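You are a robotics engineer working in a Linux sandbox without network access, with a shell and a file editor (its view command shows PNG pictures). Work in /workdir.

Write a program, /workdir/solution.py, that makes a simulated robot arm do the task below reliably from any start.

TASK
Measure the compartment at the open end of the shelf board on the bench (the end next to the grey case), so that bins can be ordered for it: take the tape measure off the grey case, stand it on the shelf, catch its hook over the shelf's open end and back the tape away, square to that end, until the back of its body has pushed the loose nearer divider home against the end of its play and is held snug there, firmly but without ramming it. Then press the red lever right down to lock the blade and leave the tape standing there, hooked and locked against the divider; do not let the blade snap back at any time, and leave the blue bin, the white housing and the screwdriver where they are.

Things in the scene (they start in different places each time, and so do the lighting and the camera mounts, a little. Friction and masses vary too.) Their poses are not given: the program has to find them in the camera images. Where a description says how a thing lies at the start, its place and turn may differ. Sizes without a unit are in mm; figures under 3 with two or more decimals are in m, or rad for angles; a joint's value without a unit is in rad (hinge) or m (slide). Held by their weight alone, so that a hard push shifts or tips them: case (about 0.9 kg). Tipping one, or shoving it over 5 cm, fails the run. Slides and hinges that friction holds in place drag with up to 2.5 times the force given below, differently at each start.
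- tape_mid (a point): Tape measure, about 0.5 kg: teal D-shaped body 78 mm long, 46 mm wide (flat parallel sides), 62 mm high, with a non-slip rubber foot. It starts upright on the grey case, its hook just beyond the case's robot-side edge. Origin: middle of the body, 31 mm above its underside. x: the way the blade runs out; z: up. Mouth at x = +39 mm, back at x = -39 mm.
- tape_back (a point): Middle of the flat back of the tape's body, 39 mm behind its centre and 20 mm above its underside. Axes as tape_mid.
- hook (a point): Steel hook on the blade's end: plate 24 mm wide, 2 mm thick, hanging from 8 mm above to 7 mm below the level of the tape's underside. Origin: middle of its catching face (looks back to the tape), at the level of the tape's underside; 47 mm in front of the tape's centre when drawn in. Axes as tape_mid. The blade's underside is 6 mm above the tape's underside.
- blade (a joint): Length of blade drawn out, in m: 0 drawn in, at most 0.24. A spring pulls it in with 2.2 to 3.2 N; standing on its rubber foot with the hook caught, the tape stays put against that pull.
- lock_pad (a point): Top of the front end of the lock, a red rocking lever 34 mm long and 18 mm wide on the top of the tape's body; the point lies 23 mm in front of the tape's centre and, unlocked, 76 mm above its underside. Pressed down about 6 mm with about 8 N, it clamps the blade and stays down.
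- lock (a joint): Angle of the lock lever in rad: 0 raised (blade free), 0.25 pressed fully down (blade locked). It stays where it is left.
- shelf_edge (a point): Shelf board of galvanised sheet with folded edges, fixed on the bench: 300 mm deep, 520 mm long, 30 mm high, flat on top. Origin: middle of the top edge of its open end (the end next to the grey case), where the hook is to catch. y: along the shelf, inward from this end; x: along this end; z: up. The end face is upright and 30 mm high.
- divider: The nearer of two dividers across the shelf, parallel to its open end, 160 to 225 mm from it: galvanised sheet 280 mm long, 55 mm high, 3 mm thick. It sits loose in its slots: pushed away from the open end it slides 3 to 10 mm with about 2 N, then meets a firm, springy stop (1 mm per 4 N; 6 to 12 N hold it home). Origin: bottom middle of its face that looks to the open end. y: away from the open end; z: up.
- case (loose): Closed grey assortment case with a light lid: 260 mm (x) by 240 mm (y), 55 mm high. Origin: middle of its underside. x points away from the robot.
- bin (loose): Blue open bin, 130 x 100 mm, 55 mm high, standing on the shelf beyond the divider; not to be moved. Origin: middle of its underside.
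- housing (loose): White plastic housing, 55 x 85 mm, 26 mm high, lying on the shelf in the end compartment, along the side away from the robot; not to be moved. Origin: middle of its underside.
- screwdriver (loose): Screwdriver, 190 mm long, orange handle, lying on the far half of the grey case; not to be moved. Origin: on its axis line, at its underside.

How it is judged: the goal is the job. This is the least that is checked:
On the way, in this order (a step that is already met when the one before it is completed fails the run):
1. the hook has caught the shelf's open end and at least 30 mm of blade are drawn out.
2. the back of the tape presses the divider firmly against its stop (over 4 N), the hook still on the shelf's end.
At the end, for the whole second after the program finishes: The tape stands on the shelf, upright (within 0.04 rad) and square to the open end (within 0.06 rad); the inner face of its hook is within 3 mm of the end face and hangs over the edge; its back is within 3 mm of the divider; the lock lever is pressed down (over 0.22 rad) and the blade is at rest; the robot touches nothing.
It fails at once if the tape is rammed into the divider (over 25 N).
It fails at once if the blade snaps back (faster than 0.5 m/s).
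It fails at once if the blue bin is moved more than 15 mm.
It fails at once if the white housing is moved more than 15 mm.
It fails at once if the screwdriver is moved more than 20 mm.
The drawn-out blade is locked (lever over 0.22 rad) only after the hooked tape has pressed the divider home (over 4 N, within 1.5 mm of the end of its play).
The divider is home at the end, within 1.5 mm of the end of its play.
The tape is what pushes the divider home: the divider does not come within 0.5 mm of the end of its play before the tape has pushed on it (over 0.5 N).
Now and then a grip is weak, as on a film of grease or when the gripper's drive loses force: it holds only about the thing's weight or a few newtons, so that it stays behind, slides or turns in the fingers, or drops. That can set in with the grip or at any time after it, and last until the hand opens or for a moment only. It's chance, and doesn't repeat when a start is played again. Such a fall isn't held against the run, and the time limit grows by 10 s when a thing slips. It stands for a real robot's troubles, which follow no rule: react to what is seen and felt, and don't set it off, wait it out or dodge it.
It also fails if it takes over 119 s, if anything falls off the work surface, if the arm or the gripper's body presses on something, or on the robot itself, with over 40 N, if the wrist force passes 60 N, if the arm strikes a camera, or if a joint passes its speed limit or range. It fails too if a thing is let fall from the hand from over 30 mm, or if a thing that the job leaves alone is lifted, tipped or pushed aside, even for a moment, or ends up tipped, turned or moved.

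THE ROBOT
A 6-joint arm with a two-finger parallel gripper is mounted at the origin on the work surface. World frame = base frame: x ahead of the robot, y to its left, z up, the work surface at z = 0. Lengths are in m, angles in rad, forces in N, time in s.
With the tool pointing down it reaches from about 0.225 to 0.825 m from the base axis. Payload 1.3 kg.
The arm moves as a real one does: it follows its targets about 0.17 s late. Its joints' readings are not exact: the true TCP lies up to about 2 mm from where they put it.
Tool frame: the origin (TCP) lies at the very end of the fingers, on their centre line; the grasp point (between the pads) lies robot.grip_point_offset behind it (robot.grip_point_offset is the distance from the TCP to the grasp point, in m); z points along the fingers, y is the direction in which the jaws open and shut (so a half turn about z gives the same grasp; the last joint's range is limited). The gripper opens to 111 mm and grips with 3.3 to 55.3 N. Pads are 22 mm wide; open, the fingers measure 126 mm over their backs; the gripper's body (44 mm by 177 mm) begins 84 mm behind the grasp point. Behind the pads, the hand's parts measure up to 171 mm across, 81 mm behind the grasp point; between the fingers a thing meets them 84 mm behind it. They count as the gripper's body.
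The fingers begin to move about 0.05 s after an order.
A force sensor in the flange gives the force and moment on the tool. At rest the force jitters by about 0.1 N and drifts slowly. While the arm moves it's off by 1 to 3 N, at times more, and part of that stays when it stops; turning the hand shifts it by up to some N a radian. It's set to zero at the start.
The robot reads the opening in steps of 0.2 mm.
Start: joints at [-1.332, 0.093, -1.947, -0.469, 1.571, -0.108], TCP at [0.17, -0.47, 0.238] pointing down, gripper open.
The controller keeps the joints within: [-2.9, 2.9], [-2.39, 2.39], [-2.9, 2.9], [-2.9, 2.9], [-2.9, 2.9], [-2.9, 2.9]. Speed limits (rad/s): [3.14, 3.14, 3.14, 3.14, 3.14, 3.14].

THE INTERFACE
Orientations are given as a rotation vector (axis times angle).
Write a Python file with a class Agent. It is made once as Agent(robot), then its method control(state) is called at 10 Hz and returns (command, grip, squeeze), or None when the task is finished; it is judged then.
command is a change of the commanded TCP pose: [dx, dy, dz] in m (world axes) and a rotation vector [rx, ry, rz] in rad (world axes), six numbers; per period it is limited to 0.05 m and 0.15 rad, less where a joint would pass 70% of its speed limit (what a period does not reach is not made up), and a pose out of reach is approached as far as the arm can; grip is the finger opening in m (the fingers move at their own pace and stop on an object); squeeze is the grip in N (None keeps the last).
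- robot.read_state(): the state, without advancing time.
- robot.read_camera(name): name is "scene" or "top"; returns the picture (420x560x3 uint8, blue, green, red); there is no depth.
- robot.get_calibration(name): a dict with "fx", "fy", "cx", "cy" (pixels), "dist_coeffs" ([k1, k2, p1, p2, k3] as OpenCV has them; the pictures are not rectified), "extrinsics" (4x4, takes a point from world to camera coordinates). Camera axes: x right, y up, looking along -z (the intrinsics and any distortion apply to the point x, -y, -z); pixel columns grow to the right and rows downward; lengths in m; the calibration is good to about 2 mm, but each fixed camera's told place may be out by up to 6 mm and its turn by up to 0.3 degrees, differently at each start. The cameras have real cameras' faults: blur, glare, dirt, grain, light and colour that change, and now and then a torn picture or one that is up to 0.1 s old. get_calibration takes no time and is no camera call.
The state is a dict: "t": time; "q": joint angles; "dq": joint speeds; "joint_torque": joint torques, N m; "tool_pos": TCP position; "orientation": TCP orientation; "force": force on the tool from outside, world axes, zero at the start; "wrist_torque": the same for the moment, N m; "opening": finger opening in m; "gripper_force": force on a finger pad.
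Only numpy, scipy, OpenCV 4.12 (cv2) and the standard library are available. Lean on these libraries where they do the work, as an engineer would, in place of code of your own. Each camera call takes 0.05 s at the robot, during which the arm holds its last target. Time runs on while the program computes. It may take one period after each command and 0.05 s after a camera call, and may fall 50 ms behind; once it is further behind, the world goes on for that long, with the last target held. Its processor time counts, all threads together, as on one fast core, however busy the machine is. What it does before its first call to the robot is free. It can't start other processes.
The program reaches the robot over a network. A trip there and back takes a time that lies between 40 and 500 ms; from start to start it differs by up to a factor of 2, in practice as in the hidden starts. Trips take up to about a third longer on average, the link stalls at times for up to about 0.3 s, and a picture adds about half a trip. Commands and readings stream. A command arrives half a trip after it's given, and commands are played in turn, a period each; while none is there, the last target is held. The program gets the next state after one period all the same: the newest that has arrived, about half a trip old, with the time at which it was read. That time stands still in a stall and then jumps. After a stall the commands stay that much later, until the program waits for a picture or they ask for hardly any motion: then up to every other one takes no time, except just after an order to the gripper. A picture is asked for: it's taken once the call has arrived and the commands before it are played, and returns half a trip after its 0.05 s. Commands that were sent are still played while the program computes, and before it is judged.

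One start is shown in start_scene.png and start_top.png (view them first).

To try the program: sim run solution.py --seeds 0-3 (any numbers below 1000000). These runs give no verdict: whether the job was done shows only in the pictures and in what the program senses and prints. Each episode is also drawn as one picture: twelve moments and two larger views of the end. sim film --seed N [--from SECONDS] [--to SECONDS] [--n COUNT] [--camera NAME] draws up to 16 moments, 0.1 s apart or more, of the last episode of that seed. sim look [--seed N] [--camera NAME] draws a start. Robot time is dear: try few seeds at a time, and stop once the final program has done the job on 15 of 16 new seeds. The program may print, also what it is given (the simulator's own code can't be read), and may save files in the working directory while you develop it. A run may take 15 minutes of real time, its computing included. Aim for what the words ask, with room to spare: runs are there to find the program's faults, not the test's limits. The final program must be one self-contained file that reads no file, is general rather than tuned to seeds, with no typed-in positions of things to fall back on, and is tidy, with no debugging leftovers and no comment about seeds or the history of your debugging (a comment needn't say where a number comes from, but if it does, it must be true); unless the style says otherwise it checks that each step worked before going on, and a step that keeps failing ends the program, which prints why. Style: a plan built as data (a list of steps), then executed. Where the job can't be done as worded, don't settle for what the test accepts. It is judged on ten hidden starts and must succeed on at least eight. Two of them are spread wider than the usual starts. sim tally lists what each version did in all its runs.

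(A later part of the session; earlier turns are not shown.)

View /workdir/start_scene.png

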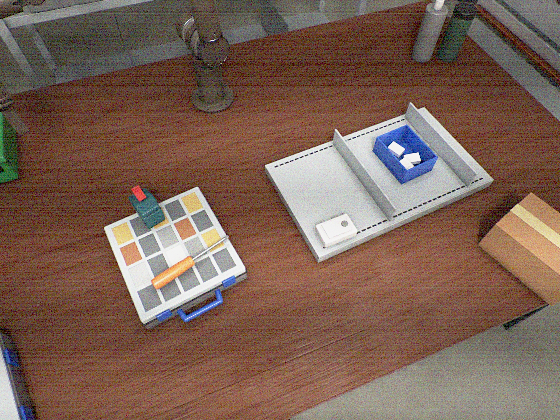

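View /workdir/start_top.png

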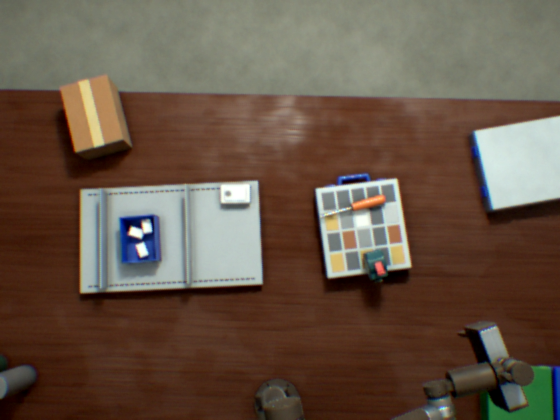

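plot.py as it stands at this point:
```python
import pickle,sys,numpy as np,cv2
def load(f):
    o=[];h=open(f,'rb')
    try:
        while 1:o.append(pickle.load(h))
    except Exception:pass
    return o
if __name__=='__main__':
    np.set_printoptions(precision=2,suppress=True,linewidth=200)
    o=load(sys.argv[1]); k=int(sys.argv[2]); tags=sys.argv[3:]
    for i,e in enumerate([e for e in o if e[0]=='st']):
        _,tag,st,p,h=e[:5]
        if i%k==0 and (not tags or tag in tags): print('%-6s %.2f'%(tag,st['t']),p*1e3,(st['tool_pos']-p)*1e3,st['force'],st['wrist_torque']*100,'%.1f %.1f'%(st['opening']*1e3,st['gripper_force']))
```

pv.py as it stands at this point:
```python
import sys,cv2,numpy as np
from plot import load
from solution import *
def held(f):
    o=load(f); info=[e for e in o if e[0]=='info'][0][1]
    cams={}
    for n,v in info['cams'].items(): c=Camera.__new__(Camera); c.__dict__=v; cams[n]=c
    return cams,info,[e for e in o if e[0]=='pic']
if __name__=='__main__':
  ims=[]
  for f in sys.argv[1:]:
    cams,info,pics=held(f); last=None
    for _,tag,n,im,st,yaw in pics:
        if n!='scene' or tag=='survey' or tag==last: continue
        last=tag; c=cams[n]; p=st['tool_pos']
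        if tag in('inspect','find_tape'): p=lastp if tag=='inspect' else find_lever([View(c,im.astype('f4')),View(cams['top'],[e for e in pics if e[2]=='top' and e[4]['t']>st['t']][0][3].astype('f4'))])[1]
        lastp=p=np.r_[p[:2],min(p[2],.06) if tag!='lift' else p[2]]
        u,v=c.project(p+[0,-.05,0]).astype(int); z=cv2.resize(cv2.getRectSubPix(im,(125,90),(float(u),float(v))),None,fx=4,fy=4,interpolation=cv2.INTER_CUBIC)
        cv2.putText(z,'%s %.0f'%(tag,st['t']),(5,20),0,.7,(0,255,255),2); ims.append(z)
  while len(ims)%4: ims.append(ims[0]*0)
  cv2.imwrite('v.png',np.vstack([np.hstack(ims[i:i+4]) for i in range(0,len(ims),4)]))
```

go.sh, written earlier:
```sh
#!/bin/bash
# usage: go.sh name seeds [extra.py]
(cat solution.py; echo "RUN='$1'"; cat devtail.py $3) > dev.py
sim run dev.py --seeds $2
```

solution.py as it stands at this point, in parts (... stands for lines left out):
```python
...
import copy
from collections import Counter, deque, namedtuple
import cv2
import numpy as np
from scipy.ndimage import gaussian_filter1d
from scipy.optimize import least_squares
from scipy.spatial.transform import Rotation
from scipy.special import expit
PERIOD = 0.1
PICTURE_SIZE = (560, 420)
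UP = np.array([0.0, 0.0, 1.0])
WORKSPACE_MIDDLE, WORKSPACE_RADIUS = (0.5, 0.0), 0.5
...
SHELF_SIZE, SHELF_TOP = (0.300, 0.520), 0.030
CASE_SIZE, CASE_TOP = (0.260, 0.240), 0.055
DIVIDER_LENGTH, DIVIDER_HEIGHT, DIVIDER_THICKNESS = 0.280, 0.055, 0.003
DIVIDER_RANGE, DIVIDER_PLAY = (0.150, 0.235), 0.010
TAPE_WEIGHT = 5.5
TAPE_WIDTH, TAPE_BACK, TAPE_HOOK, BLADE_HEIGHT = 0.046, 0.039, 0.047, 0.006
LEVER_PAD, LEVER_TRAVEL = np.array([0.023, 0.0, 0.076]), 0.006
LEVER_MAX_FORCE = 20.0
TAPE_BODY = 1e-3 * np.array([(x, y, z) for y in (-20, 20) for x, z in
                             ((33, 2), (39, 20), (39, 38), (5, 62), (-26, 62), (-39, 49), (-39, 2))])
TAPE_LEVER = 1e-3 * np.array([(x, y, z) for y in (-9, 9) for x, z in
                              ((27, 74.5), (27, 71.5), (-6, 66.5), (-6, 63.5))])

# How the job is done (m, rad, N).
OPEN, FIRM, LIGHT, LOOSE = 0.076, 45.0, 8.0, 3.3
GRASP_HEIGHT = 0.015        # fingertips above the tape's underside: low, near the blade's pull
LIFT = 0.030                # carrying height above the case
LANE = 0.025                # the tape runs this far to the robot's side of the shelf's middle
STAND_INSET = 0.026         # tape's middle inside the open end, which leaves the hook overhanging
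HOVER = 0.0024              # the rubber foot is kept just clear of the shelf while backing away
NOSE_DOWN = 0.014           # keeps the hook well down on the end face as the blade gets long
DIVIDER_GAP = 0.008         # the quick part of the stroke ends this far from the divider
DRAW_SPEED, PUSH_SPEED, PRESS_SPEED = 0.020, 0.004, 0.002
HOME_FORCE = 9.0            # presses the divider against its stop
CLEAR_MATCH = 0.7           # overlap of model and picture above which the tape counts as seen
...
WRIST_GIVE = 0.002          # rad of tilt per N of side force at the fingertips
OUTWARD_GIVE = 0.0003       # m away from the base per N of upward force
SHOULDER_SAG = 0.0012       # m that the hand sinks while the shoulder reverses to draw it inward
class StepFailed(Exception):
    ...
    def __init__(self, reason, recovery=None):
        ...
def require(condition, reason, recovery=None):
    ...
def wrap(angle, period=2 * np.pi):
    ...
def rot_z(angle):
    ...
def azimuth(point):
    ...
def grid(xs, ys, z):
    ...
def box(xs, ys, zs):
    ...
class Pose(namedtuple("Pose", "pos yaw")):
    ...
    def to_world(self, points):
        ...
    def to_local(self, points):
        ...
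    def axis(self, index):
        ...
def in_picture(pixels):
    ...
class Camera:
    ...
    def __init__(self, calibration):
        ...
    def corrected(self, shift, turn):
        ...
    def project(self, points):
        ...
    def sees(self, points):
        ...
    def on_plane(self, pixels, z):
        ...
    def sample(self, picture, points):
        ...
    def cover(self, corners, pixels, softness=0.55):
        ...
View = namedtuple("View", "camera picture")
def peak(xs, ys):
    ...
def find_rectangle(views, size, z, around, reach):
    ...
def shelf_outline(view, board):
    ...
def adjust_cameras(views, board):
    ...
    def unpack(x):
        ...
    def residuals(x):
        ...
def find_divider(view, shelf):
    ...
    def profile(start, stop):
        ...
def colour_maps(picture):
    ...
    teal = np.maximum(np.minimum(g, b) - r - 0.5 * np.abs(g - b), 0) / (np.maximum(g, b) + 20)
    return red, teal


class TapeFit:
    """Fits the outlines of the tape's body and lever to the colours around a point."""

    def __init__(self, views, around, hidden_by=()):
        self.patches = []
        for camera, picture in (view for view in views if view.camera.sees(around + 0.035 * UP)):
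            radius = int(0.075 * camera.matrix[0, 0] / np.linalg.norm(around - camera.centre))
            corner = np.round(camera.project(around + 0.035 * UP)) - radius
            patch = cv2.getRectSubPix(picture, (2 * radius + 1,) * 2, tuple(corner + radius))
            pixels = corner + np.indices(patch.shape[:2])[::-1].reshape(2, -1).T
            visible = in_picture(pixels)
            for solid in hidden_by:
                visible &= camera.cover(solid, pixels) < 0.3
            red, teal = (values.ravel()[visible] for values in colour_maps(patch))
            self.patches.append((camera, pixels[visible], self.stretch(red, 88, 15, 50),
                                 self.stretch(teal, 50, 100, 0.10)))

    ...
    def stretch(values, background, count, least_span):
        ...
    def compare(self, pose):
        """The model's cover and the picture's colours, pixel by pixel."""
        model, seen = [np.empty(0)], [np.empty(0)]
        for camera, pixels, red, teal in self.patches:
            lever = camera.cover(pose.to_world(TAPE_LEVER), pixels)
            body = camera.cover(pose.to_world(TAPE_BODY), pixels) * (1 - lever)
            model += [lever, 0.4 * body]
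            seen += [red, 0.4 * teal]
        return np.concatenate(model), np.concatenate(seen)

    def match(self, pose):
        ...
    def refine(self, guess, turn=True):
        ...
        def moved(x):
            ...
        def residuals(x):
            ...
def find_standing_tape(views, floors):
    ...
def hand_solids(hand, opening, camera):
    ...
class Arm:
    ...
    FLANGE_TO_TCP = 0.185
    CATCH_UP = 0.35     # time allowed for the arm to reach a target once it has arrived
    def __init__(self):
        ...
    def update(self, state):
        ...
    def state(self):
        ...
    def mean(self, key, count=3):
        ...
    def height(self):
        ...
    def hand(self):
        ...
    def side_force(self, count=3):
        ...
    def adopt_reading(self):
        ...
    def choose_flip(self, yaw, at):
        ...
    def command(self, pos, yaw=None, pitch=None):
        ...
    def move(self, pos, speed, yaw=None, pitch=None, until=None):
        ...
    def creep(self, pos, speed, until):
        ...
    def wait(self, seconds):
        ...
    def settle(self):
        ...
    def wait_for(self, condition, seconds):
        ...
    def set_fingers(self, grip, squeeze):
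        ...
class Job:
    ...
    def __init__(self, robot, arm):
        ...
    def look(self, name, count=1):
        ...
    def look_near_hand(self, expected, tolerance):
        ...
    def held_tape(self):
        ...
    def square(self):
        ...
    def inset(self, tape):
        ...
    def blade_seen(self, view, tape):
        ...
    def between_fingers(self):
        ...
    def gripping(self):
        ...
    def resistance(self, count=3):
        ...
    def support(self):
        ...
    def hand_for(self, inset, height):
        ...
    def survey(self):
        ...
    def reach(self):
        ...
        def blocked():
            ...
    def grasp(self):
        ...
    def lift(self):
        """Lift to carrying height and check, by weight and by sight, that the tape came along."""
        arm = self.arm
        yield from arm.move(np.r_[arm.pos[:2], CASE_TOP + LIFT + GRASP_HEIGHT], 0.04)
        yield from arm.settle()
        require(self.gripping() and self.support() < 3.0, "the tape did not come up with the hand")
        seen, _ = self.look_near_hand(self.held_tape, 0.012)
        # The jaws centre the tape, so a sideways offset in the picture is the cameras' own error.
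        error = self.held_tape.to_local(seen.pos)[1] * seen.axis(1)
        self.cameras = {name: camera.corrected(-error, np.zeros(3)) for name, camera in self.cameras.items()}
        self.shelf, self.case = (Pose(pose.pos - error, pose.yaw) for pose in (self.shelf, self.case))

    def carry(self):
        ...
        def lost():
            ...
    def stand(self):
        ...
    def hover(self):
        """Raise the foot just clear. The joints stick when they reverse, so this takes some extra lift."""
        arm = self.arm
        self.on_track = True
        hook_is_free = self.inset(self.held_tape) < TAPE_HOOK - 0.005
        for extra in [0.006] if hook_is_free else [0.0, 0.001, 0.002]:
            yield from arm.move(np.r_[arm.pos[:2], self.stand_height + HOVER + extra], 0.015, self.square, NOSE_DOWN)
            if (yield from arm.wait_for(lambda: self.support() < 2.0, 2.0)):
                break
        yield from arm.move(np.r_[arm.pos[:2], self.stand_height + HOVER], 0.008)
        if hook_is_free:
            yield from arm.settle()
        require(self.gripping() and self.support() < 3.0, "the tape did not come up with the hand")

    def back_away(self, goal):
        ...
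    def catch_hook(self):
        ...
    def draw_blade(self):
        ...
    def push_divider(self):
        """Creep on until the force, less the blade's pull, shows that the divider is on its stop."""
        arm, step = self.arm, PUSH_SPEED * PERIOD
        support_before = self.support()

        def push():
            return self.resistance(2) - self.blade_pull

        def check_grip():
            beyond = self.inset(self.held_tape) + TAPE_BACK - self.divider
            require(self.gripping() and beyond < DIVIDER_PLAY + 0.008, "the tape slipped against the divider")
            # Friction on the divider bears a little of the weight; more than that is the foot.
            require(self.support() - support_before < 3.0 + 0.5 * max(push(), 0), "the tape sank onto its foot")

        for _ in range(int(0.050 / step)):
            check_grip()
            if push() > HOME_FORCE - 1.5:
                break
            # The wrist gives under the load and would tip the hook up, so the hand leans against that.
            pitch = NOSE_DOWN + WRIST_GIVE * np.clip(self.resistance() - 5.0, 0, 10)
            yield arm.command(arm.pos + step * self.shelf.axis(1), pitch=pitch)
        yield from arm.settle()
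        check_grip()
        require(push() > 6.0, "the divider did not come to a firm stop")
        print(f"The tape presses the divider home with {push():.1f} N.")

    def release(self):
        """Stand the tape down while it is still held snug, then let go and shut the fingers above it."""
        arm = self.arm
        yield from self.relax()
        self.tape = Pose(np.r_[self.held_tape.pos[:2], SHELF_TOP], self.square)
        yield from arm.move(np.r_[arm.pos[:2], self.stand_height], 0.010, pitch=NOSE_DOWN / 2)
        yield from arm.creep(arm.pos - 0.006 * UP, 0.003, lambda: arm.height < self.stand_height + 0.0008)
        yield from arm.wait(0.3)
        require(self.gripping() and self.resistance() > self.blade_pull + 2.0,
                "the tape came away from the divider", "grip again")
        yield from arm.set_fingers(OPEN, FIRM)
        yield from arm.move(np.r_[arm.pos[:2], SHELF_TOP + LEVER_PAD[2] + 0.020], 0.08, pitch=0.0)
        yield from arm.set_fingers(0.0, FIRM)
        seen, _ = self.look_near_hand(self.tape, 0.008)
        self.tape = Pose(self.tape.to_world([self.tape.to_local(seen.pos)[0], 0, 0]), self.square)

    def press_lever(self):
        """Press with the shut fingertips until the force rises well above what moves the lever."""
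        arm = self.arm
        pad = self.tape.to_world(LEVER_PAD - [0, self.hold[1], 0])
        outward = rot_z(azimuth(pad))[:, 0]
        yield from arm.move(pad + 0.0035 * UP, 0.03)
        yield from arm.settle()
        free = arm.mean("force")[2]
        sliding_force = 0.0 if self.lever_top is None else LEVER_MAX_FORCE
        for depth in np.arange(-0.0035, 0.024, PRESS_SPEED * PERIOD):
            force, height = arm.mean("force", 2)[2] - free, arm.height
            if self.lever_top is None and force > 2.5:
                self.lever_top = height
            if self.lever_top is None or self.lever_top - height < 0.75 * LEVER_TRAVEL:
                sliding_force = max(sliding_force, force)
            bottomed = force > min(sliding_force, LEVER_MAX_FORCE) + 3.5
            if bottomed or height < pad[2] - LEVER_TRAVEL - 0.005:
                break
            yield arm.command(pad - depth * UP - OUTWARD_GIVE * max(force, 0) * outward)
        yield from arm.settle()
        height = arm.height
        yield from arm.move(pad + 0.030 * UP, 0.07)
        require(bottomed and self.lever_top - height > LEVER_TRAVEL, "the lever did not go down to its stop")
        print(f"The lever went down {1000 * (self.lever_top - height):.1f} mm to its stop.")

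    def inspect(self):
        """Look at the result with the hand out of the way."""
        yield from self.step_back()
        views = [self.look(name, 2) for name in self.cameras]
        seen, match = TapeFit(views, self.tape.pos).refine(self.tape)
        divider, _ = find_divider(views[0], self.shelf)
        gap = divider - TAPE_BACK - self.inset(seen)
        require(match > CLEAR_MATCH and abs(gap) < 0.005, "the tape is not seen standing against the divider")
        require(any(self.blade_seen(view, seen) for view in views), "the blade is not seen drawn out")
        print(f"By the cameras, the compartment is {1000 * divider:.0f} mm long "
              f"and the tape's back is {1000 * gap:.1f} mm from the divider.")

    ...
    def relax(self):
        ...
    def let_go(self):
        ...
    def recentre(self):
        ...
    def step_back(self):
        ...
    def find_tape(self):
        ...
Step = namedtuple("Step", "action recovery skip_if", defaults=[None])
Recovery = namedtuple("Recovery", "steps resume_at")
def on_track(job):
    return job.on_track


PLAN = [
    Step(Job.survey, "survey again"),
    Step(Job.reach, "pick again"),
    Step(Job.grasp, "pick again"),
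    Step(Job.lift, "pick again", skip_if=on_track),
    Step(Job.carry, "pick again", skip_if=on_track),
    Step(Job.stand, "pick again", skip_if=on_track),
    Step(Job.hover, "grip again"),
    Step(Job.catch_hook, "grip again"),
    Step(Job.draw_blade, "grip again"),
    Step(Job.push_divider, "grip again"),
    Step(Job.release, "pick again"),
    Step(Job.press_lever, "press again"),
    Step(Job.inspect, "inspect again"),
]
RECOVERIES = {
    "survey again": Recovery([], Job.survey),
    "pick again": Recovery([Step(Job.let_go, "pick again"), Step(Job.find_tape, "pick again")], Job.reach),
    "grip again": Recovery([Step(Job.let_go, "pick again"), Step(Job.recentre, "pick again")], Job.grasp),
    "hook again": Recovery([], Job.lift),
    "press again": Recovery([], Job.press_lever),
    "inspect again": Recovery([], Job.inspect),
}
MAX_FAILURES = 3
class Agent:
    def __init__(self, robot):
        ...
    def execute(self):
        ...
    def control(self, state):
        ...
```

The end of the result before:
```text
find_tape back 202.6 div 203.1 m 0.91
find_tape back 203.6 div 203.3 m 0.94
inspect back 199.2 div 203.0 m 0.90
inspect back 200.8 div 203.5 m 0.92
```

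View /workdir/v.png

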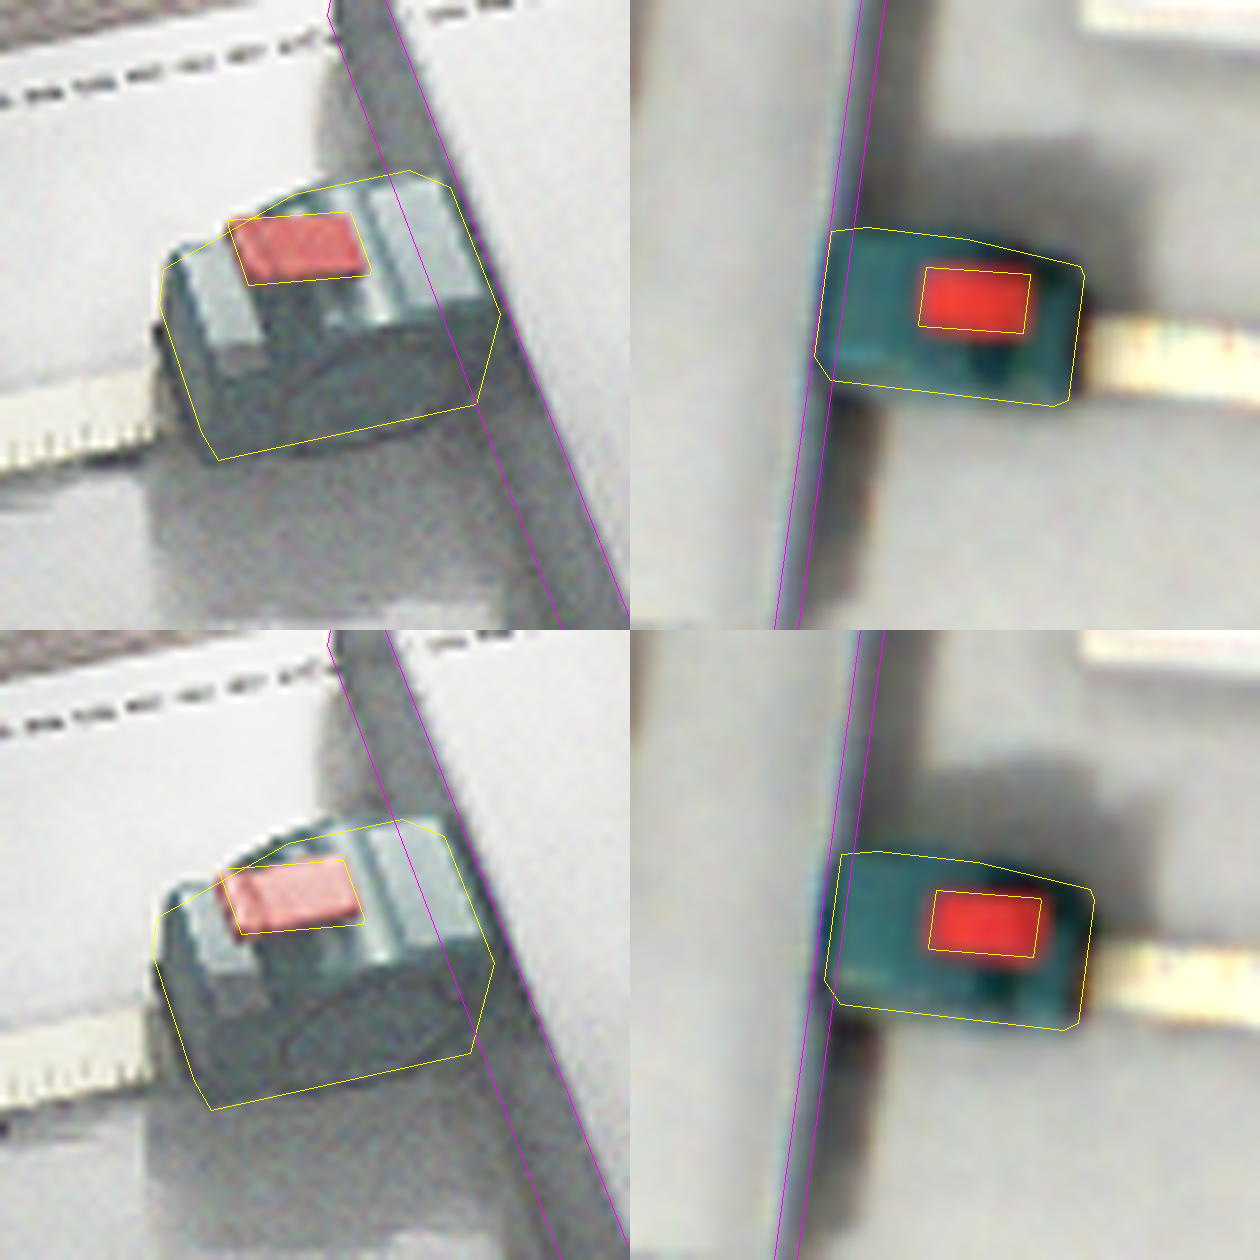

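```bash
cd /workdir && cat jt.py kin.py; python3 - <<'E'
from plot import load
import numpy as np
np.set_printoptions(precision=1,suppress=True,linewidth=200)
o=[e for e in load('log/k_3252.pkl') if e[0]=='st']
for a,b in((42,45.2),(61.8,65),(72.5,78.5)):
  q0=None
  for k,(_,tag,st,p,h) in enumerate(o):
    if a<st['t']<b and k%2==0:
        if q0 is None: q0=st['q']; print(q0)
        print('%.2f %-8s'%(st['t'],tag[:8]),'dq',(st['q']-q0)*1e3,'tau',st['joint_torque'],'z %.1f cmd %.1f'%(st['tool_pos'][2]*1e3-30,p[2]*1e3-30),st['force'])
E
```

```text
exec(open('kin.py').read().split('S=[e')[0]); src=open('kin.py').read(); exec(src[src.index('q0='):src.index('x0=')]); X=np.load('kin.npy')
o=[e for e in load(sys.argv[1]) if e[0]=='st']; t0,t1=map(float,sys.argv[2:4]); k=int(sys.argv[4]); d=6
for i,e in enumerate(o):
    st=e[2]
    if t0<=st['t']<=t1 and i%k==0:
        c=o[i-d]; pitch=.014 if c[1] in('hover','catch_hook','draw_blade') else 0
        Rc=R.from_euler('ZYZ',[c[4],pitch,np.pi])*R.from_rotvec([np.pi,0,0])
        def r(q): p,ro=fk(X,q[None]); return np.r_[p[0]-c[3],(ro*Rc.inv()).as_rotvec()[0]]
        qc=least_squares(r,st['q']).x
        print(e[1][:5],'%.1f'%st['t'],'zc %.1f z %.1f'%(c[3][2]*1e3,st['tool_pos'][2]*1e3),'q',st['q'][1:4]*1e3,'err',(qc-st['q'])[:5]*1e3,'tau',st['joint_torque'][:5],'Fz %.1f'%st['force'][2])
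from plot import load
import numpy as np,glob,sys
from scipy.spatial.transform import Rotation as R
from scipy.optimize import least_squares
np.set_printoptions(precision=1,suppress=True,linewidth=220)
S=[e[2] for f in glob.glob('log/[b-e]_*') for e in load(f) if e[0]=='st'][::25]
Q=np.array([s['q'] for s in S]);P=np.array([s['tool_pos'] for s in S]);O=R.from_rotvec([s['orientation'] for s in S])
q0=np.array([0,.43,-2.26,-1.117,1.571,-1.6])
def fk(x,Q):
    # product of exponentials about q0
    rot=R.from_rotvec(np.tile(x[39:42],(len(Q),1))); p=np.tile(x[36:39],(len(Q),1))
    for j in range(5,-1,-1):
        w=x[6*j:6*j+3]/np.linalg.norm(x[6*j:6*j+3]); c=x[6*j+3:6*j+6]; r=R.from_rotvec((Q[:,j:j+1]-q0[j])*w)
        p=r.apply(p-c)+c; rot=r*rot
    return p,rot
x0=np.r_[0,0,1,0,0,0, 0,1,0,0,0,.15, 0,-1,0,.15,0,.5, 0,1,0,.45,0,.25, 1,0,0,.47,0,.25, 0,0,-1,.47,0,0, .47,0,.05, (R.from_rotvec([0,0,1.6])*R.from_rotvec([np.pi,0,0])).as_rotvec()]
def res(x):
    p,r=fk(x,Q); return np.r_[(p-P).ravel(),.2*(r*O.inv()).as_rotvec().ravel(),1e-4*(x-x0)]
f=least_squares(res,x0,max_nfev=60); X=f.x; np.save('kin.npy',X)
print(np.abs(f.fun).max()); print(X.reshape(-1,6)*1e3)
[ 0.1  0.6 -1.9 -0.9  1.6 -1.3]
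42.17 push_div dq [0. 0. 0. 0. 0. 0.] tau [  7.8 -11.1  13.8  -2.5   2.4   0.1] z 15.6 cmd 16.3 [-5.3 -4.1 -1.3]
42.39 push_div dq [ 0.2  0.3  0.3  0.1 -0.3  0.5] tau [  7.9 -11.   13.9  -2.5   2.5   0.1] z 15.5 cmd 16.3 [-5.4 -4.2 -0.8]
42.59 release  dq [ 0.2  0.3  0.3  0.1 -0.3  0.5] tau [  7.9 -11.   13.9  -2.5   2.5   0.1] z 15.5 cmd 16.3 [-5.6 -4.1 -0.6]
42.74 release  dq [ 0.2  0.3  0.3  0.1 -0.3  0.5] tau [  7.9 -11.   13.9  -2.5   2.5   0.1] z 15.5 cmd 16.3 [-5.7 -4.2 -1. ]
42.98 release  dq [ 0.2  0.3  0.3  0.1 -0.3  0.5] tau [  7.7 -11.1  13.8  -2.5   2.5   0.1] z 15.5 cmd 16.3 [-5.3 -4.4 -0.4]
43.19 release  dq [ 0.2  0.3  0.5  0.5 -0.3  0.4] tau [  4.9 -12.8  12.8  -2.5   2.   -0.1] z 15.5 cmd 16.3 [-4.9 -4.3 -1.2]
43.33 release  dq [ 0.2  0.3  0.5  0.5 -0.7 -1.3] tau [  2.7 -14.3  11.8  -2.4   1.7  -0.2] z 15.5 cmd 16.3 [-4.3 -4.1 -1.6]
43.55 release  dq [-0.1  0.3  0.6  0.8 -1.  -3. ] tau [  2.4 -15.   11.2  -2.4   1.5  -0.3] z 15.5 cmd 16.3 [-4.6 -3.2 -1.1]
43.77 release  dq [-0.1  0.3  0.6  0.8 -1.1 -3.3] tau [  2.5 -15.   11.2  -2.3   1.5  -0.3] z 15.5 cmd 15.8 [-4.4 -3.6 -1.4]
43.98 release  dq [-0.1  0.3  0.6  0.8 -1.1 -3.3] tau [  2.5 -15.   11.1  -2.3   1.5  -0.3] z 15.5 cmd 14.3 [-4.3 -3.3 -1.2]
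44.15 release  dq [-0.1  0.3  0.6  0.8 -1.1 -3.3] tau [  2.6 -14.9  11.1  -2.3   1.5  -0.3] z 15.5 cmd 13.7 [-4.5 -3.4 -1.2]
44.33 release  dq [-0.   0.3  0.6  0.9 -1.7 -3.2] tau [  3.5 -12.1  11.4  -2.6   1.4  -0.2] z 15.5 cmd 13.1 [-4.5 -3.5 -1.4]
44.60 release  dq [ 0.3  1.5  1.   0.2 -3.8 -2.6] tau [  4.  -11.   11.6  -3.2   1.3  -0.1] z 15.0 cmd 12.8 [-3.5 -2.5 -1.4]
44.79 release  dq [ 0.4  2.4  1.2 -0.3 -4.5 -2.6] tau [  3.9 -10.7  11.5  -3.8   1.3  -0. ] z 14.6 cmd 12.8 [-2.6 -2.6 -0.6]
45.00 release  dq [ 0.4  3.1  1.4 -0.7 -4.8 -2.9] tau [  3.9 -10.3  11.3  -4.3   1.3  -0. ] z 14.3 cmd 12.8 [-2.8 -1.5  1.1]
45.19 release  dq [ 0.4  3.1  1.4 -1.  -4.9 -2.9] tau [  3.9 -10.2  11.3  -4.3   1.3  -0. ] z 14.3 cmd 12.8 [-3.2 -1.7  1.3]
[ 0.1  0.6 -1.9 -0.9  1.6 -1.3]
61.86 grasp    dq [0. 0. 0. 0. 0. 0.] tau [ 1.4 -9.8  4.1 -2.8  0.2 -0.1] z 15.3 cmd 15.0 [0.4 5.4 0.1]
62.07 grasp    dq [-1.6 -0.3 -0.9 -0.5  2.4 -1.9] tau [ 1.3 -9.5  4.1 -2.3  0.1 -0.1] z 15.2 cmd 15.0 [-0.4  5.9  2.3]
62.23 hover    dq [-1.6 -0.3 -0.9 -0.5  2.3 -1.9] tau [ 1.3 -9.5  4.1 -2.1  0.1 -0.1] z 15.3 cmd 17.0 [-0.3  6.2  2.2]
62.45 hover    dq [-1.6 -0.3 -0.9 -0.5  2.3 -1.9] tau [ 1.3 -9.5  4.1 -1.8  0.1 -0.1] z 15.2 cmd 17.6 [0.1 5.9 2. ]
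62.66 hover    dq [-1.8 -0.3 -0.9 -0.5  2.8 -2.1] tau [  0.4 -12.1   3.6  -1.5   0.3  -0.1] z 15.3 cmd 17.6 [-0.1  5.8  2.5]
62.87 hover    dq [-5.1 -0.7 -1.7 -1.5 11.3 -3.6] tau [ -1.  -18.9   3.2  -1.2   0.5  -0.1] z 15.3 cmd 17.6 [0.4 6.  3.5]
63.05 hover    dq [-6.1 -1.  -2.2 -2.1 14.  -4.3] tau [ -0.4 -21.9   2.8  -0.7   0.6  -0.1] z 15.4 cmd 17.6 [1.4 5.8 3.3]
63.27 hover    dq [ -8.1  -2.8  -4.   -0.1  15.6 -10.1] tau [  0.8 -23.5   3.3  -0.8   0.5   0.3] z 15.5 cmd 17.6 [ 2.8  6.2 -0.1]
63.45 hover    dq [-8.5 -3.6 -4.8  0.7 14.6 -8.6] tau [  2.2 -24.9   3.8  -0.9   0.6   0.4] z 15.6 cmd 17.6 [ 3.1  4.4 -2. ]
63.67 hover    dq [-8.7 -4.3 -5.2  2.3 13.9 -6.5] tau [  3.4 -25.9   4.5  -1.3   0.8   0.4] z 15.6 cmd 17.6 [ 2.1  3.2 -3.1]
63.82 hover    dq [-8.  -4.7 -5.6  3.2 12.8 -5.2] tau [  4.1 -26.5   5.1  -1.4   1.    0.4] z 15.6 cmd 17.6 [ 1.2  3.  -3.9]
64.03 catch_ho dq [-5.9 -5.3 -5.9  4.6 15.2 -3.5] tau [  3.7 -26.8   6.2  -1.6   1.    0.3] z 15.6 cmd 17.6 [ 1.3  2.7 -4.2]
64.26 catch_ho dq [-4.2 -5.7 -6.   5.  16.8 -3.4] tau [  3.5 -27.    7.4  -1.7   1.    0.3] z 15.8 cmd 17.6 [ 0.8  2.5 -3.8]
64.44 catch_ho dq [-4.  -5.9 -6.   5.  17.2 -3.4] tau [  3.5 -27.1   8.4  -1.7   0.9   0.3] z 15.9 cmd 17.6 [ 1.3  2.9 -4.2]
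64.67 draw_bla dq [-4.  -6.  -6.   5.  17.3 -3.4] tau [  3.5 -27.1   9.6  -1.7   0.9   0.3] z 16.0 cmd 17.6 [ 1.5  2.7 -4.1]
[ 0.1  0.6 -1.9 -0.9  1.6 -1.3]
72.58 push_div dq [0. 0. 0. 0. 0. 0.] tau [  7.6 -16.8  17.   -4.5   2.2   0.3] z 17.4 cmd 17.6 [-5.6 -4.5 -8.4]
72.78 push_div dq [ 0.5  0.   0.2  0.2 -0.7  0.5] tau [  7.8 -16.3  17.2  -4.5   2.3   0.3] z 17.4 cmd 17.6 [-6.  -4.9 -8.4]
72.94 push_div dq [ 0.8  0.1  0.4  0.3 -1.4  1.1] tau [  7.9 -15.9  17.3  -4.5   2.4   0.3] z 17.5 cmd 17.6 [-6.  -5.5 -8.1]
73.17 release  dq [ 0.9  0.1  0.5  0.4 -1.4  1.2] tau [  8.  -15.9  17.4  -4.5   2.4   0.3] z 17.5 cmd 17.6 [-6.1 -5.6 -8. ]
73.39 release  dq [ 0.9  0.1  0.5  0.4 -1.4  1.2] tau [  8.  -15.9  17.4  -4.5   2.4   0.3] z 17.5 cmd 17.6 [-6.1 -5.4 -8.2]
73.55 release  dq [ 0.9  0.1  0.5  0.4 -1.4  1.2] tau [  7.8 -16.   17.3  -4.5   2.4   0.3] z 17.5 cmd 17.6 [-6.2 -5.6 -8. ]
73.77 release  dq [ 0.9  0.1  0.5  0.4 -1.4  1.2] tau [  5.6 -18.1  15.7  -4.7   2.2  -0. ] z 17.4 cmd 17.6 [-6.  -5.5 -8.2]
73.98 release  dq [ 0.6  0.1  0.5  0.4 -1.   0.4] tau [  2.6 -22.3  12.1  -5.2   1.6  -0.1] z 17.4 cmd 17.6 [-6.5 -5.3 -8.1]
74.17 release  dq [-1.2 -0.1  0.9 -0.3  0.6 -0.2] tau [  1.8 -24.8   9.7  -5.6   1.4  -0.1] z 17.8 cmd 17.6 [-5.8 -2.7 -7.3]
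74.37 release  dq [-1.8 -0.2  1.  -0.7  1.1  0. ] tau [  1.6 -25.2   9.1  -5.8   1.3  -0.1] z 18.0 cmd 17.6 [-5.3 -2.5 -6.9]
74.55 release  dq [-1.8 -0.2  1.1 -0.7  1.1  0.1] tau [  1.6 -25.2   9.1  -5.8   1.3  -0.1] z 18.0 cmd 17.0 [-5.7 -2.7 -7. ]
74.78 release  dq [-1.7 -0.2  1.1 -0.7  1.1  0.1] tau [  1.6 -25.2   9.1  -5.8   1.3  -0.1] z 18.0 cmd 15.2 [-5.2 -2.7 -7.2]
74.98 release  dq [-1.7 -0.2  1.  -0.7  1.   0.1] tau [  1.9 -24.3   9.1  -5.9   1.3  -0.1] z 18.0 cmd 14.6 [-5.5 -2.4 -7.1]
75.17 release  dq [-1.5 -0.1  1.1 -1.4 -0.4 -0. ] tau [  3.  -20.1   9.4  -6.1   1.1   0.1] z 18.1 cmd 14.0 [-5.2 -2.3 -6.7]
75.37 release  dq [-1.5 -0.2  1.3 -3.4 -1.5 -0. ] tau [  3.1 -18.3   9.4  -6.    1.1   0.1] z 18.5 cmd 13.4 [-5.7 -1.7 -6.7]
75.58 release  dq [-1.5 -0.2  1.3 -5.3 -2.1  0.1] tau [  3.1 -16.7   9.3  -6.    1.1   0.1] z 18.8 cmd 12.8 [-4.8 -1.4 -7.5]
75.78 release  dq [-1.5 -0.2  1.3 -6.6 -2.3  0.2] tau [  3.1 -15.3   9.1  -6.    1.1   0.1] z 19.0 cmd 12.2 [-4.7 -1.5 -7.3]
75.98 release  dq [-1.5 -0.2  1.2 -7.6 -2.4  0.2] tau [  3.1 -14.    9.   -6.1   1.1   0.1] z 19.2 cmd 11.6 [-5.2 -1.4 -7.2]
76.14 release  dq [-1.6 -0.2  1.3 -9.2 -2.8  0.3] tau [  3.  -12.8   8.9  -6.    1.1   0.1] z 19.5 cmd 11.0 [-5.1 -1.9 -7.6]
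76.36 release  dq [ -1.6   0.5   1.5 -11.4  -3.1   2.8] tau [  3.1 -13.    8.7  -5.9   1.1   0.1] z 19.5 cmd 10.4 [-6.1 -2.2 -4.6]
76.59 release  dq [ -1.6   1.3   1.7 -13.8  -3.7   6.1] tau [  3.1 -12.6   8.5  -5.7   1.2   0.1] z 19.4 cmd 9.8 [-5.9 -2.1 -4.5]
76.78 release  dq [ -1.7   2.2   1.9 -15.9  -3.9   2.3] tau [  3.1 -12.4   8.4  -5.6   1.2   0.1] z 19.3 cmd 9.2 [-5.  -1.4 -4.2]
76.86 release  dq [ -1.6   2.4   1.9 -16.7  -4.    0.5] tau [  3.1 -12.1   8.3  -5.6   1.2   0.1] z 19.3 cmd 9.2 [-5.4 -1.9 -4.5]
77.16 release  dq [ -1.7   3.9   2.2 -19.8  -4.5  -1.2] tau [  3.1 -12.1   8.1  -5.3   1.2   0.1] z 19.0 cmd 9.2 [-4.4 -1.9 -3.6]
77.37 release  dq [ -1.7   4.4   2.2 -21.   -4.8  -0.3] tau [  3.  -11.8   8.   -5.3   1.2   0.1] z 18.9 cmd 9.2 [-4.5 -1.9 -3.9]
77.57 release  dq [ -1.9   4.7   2.1 -23.4   1.6  -0.8] tau [  3.1 -11.7   8.   -4.8   1.2   0.1] z 19.0 cmd 9.2 [-2.9 -4.3 -3.5]
77.78 release  dq [  5.6   7.5   4.2 -32.5  10.2  -3.2] tau [-1.6 -8.3  3.8 -0.9 -0.1 -0.1] z 19.6 cmd 9.2 [0.4 6.5 1.1]
77.94 release  dq [  1.4  13.   -0.8 -27.9   9.6  -5.1] tau [-1.9 -9.7  4.3 -1.2  0.1 -0.1] z 13.7 cmd 9.2 [-0.2  6.1  0.1]
78.18 release  dq [  4.2  16.   -4.5 -26.1  12.3  -6.4] tau [-1.8 -9.5  4.1 -1.2  0.  -0.1] z 10.3 cmd 9.2 [-0.1  5.9  1.1]
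78.38 release  dq [ -3.5  16.5  -5.4 -25.5   8.4  -6.8] tau [-1.6 -9.4  4.  -1.2  0.  -0.1] z 9.6 cmd 9.2 [0.3 6.7 0.9]
```

```bash
cd /workdir && python3 - <<'E'
s=open('solution.py').read()
def rep(a,b,n=1):
    global s
    assert s.count(a)==n,(a,s.count(a))
    s=s.replace(a,b)
rep("""TAPE_LEVER = 1e-3 * np.array([(x, y, z) for y in (-9, 9) for x, z in
                              ((27, 74.5), (27, 71.5), (-6, 66.5), (-6, 63.5))])
""","""LEVER_RAISED = 1e-3 * np.array([(x, y, z) for y in (-9, 9) for x, z in
                                ((27, 74.5), (27, 71.5), (-6, 66.5), (-6, 63.5))])
LEVER_PRESSED = 1e-3 * np.array([(x, y, z) for y in (-9, 9) for x in (28, -6) for z in (67.5, 64.5)])
""")
rep("""hidden_by=()):
        self.patches = []
""","""hidden_by=(), lever=LEVER_RAISED):
        self.lever, self.patches = lever, []
""")
rep("pose.to_world(TAPE_LEVER)","pose.to_world(self.lever)")
rep("TapeFit(views, self.tape.pos).refine(self.tape)","TapeFit(views, self.tape.pos, lever=LEVER_PRESSED).refine(self.tape)")
rep("        support_before = self.support()\n","        self.hanging = arm.mean(\"force\")[2]\n")
rep("self.support() - support_before < 3.0","self.support() < 3.0")
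i=s.index("    def release(self)"); j=s.index("    def press_lever")
s=s[:i]+'''    def set_down(self):
        """Lower the tape, still held snug, until its foot bears its weight."""
        arm = self.arm

        def standing():
            return self.support() > TAPE_WEIGHT

        yield from self.relax()
        self.tape = Pose(np.r_[self.held_tape.pos[:2], SHELF_TOP], self.square)
        yield from arm.move(np.r_[arm.pos[:2], self.stand_height], 0.010)
        # A shoulder that has to reverse lags its target by up to a centimetre.
        yield from arm.creep(arm.pos - 0.016 * UP, 0.003, standing)
        require((yield from arm.wait_for(standing, 1.5)), "the tape's foot did not reach the shelf")
        require(self.gripping() and self.resistance() > self.blade_pull + 2.0, "the tape came away from the divider")

    def release(self):
        """Let go, shut the fingers above the tape and see that it has stayed."""
        arm = self.arm
        arm.grip = OPEN
        yield from arm.move(np.r_[arm.pos[:2], self.stand_height], 0.020)
        yield from arm.settle()
        yield from arm.move(np.r_[arm.pos[:2], SHELF_TOP + LEVER_PAD[2] + 0.020], 0.08, pitch=0.0)
        yield from arm.set_fingers(0.0, FIRM)
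        seen, _ = self.look_near_hand(self.tape, 0.008)
        self.tape = Pose(self.tape.to_world([self.tape.to_local(seen.pos)[0], 0, 0]), self.square)

'''+s[j:]
rep("""    Step(Job.release, "pick again"),
""","""    Step(Job.set_down, "grip again"),
    Step(Job.release, "pick again"),
""")
open('solution.py','w').write(s)
E
sed -i 's/TAPE_LEVER/LEVER_RAISED/' t12.py t9.py t6.py
cat > t13.py <<'E'
from pv import *
for f in sys.argv[1:]:
  o=load(f); info=[e for e in o if e[0]=='info'][-1][1]; cams={}
  for n,v in info['cams'].items(): c=Camera.__new__(Camera); c.__dict__=v; cams[n]=c
  sh=Pose(*info['shelf']); T=Pose(*info['tape']); V=[]
  for n in cams:
        P=[e[3] for e in o if e[0]=='pic' and e[1]=='inspect' and e[2]==n]
        if P: V.append(View(cams[n],cv2.undistort(np.mean(P,0).astype('f4'),cams[n].matrix,cams[n].distortion)))
  if len(V)<2: continue
  d,_=find_divider(V[0],sh); r=[]
  for L in(LEVER_RAISED,LEVER_PRESSED):
    P,m=TapeFit(V,T.pos,lever=L).refine(T); r.append('gap %+.1f m %.3f yaw %+.3f'%((d-sh.to_local(P.pos)[1]-.039)*1e3,m,wrap(P.yaw-sh.yaw+np.pi/2)))
  print(f,' | '.join(r))
E
python3 t13.py log/[d-k]_*; ./go.sh l 100 x4.py
```

```text
log/d_9621.pkl gap +1.5 m 0.885 yaw +0.042 | gap +0.7 m 0.894 yaw -0.001
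log/e_9463.pkl gap +1.7 m 0.902 yaw +0.012 | gap +0.6 m 0.928 yaw -0.020
log/f_1191.pkl gap +0.8 m 0.922 yaw +0.039 | gap -0.1 m 0.942 yaw -0.002
log/f_4702.pkl gap +2.4 m 0.901 yaw +0.045 | gap +1.4 m 0.926 yaw +0.006
log/f_5621.pkl gap +2.0 m 0.939 yaw +0.046 | gap +1.3 m 0.950 yaw +0.006
log/f_6272.pkl gap +0.1 m 0.914 yaw +0.036 | gap -0.6 m 0.935 yaw +0.001
log/g_1191.pkl gap +0.6 m 0.927 yaw +0.049 | gap -0.2 m 0.946 yaw +0.006
log/g_5621.pkl gap +1.6 m 0.933 yaw +0.036 | gap +0.9 m 0.945 yaw -0.003
log/g_6272.pkl gap +0.4 m 0.911 yaw +0.050 | gap -0.4 m 0.932 yaw +0.009
log/h_3324.pkl gap +1.5 m 0.920 yaw +0.012 | gap +0.6 m 0.945 yaw -0.020
log/h_5792.pkl gap +1.6 m 0.934 yaw +0.026 | gap +0.8 m 0.946 yaw -0.017
log/i_1191.pkl gap +0.6 m 0.917 yaw +0.036 | gap -0.2 m 0.941 yaw +0.004
log/j_3252.pkl gap +2.0 m 0.902 yaw +0.051 | gap +1.0 m 0.919 yaw +0.005
log/k_3252.pkl gap +3.2 m 0.902 yaw +0.016 | gap +2.3 m 0.921 yaw -0.025
seed 100: ran (132.62 s, 1.34 s of it while the program computed)
  peaks (forces smoothed over 0.04 s; joint_speed as a share of its limit): {'wrist_N': 19.23, 'joint_speed': 0.52}
  printed:
    log/l_3252.pkl
      11.5 lift [-4.544  2.064  0.   ]
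      21.1 stand [-5.391 -1.969  0.   ]
    29.4 s: no clear view of the tape; going by feel.
      29.4 catch_hook [0. 0. 0.]
      33.5 draw_blade [ 2.805 -0.875  0.   ]
    The tape presses the divider home with 8.5 N.
    51.9 s, release: the tape is not where it should be; pick again
      68.0 catch_hook [-1.308 -1.701  0.   ]
      70.3 draw_blade [-0.114  0.823  0.   ]
    The tape presses the divider home with 8.9 N.
      83.4 release [ 4.489 -0.621  0.   ]
    83.4 s, release: forced; pick again
      100.4 catch_hook [-0.441 -0.747  0.   ]
    102.8 s: no clear view of the tape; going by feel.
      102.8 draw_blade [0. 0. 0.]
    The tape presses the divider home with 8.8 N.
      117.3 release [3.58  5.974 0.   ]
    The lever went down 7.5 mm to its stop.
    By the cameras, the compartment is 203 mm long and the tape's back is 0.8 mm from the divider.
    Done: the tape stands hooked and locked against the divider.
    end t=129.4
seed 100 drawn, picture: /workdir/pics/film_48_100.png
1 run
```

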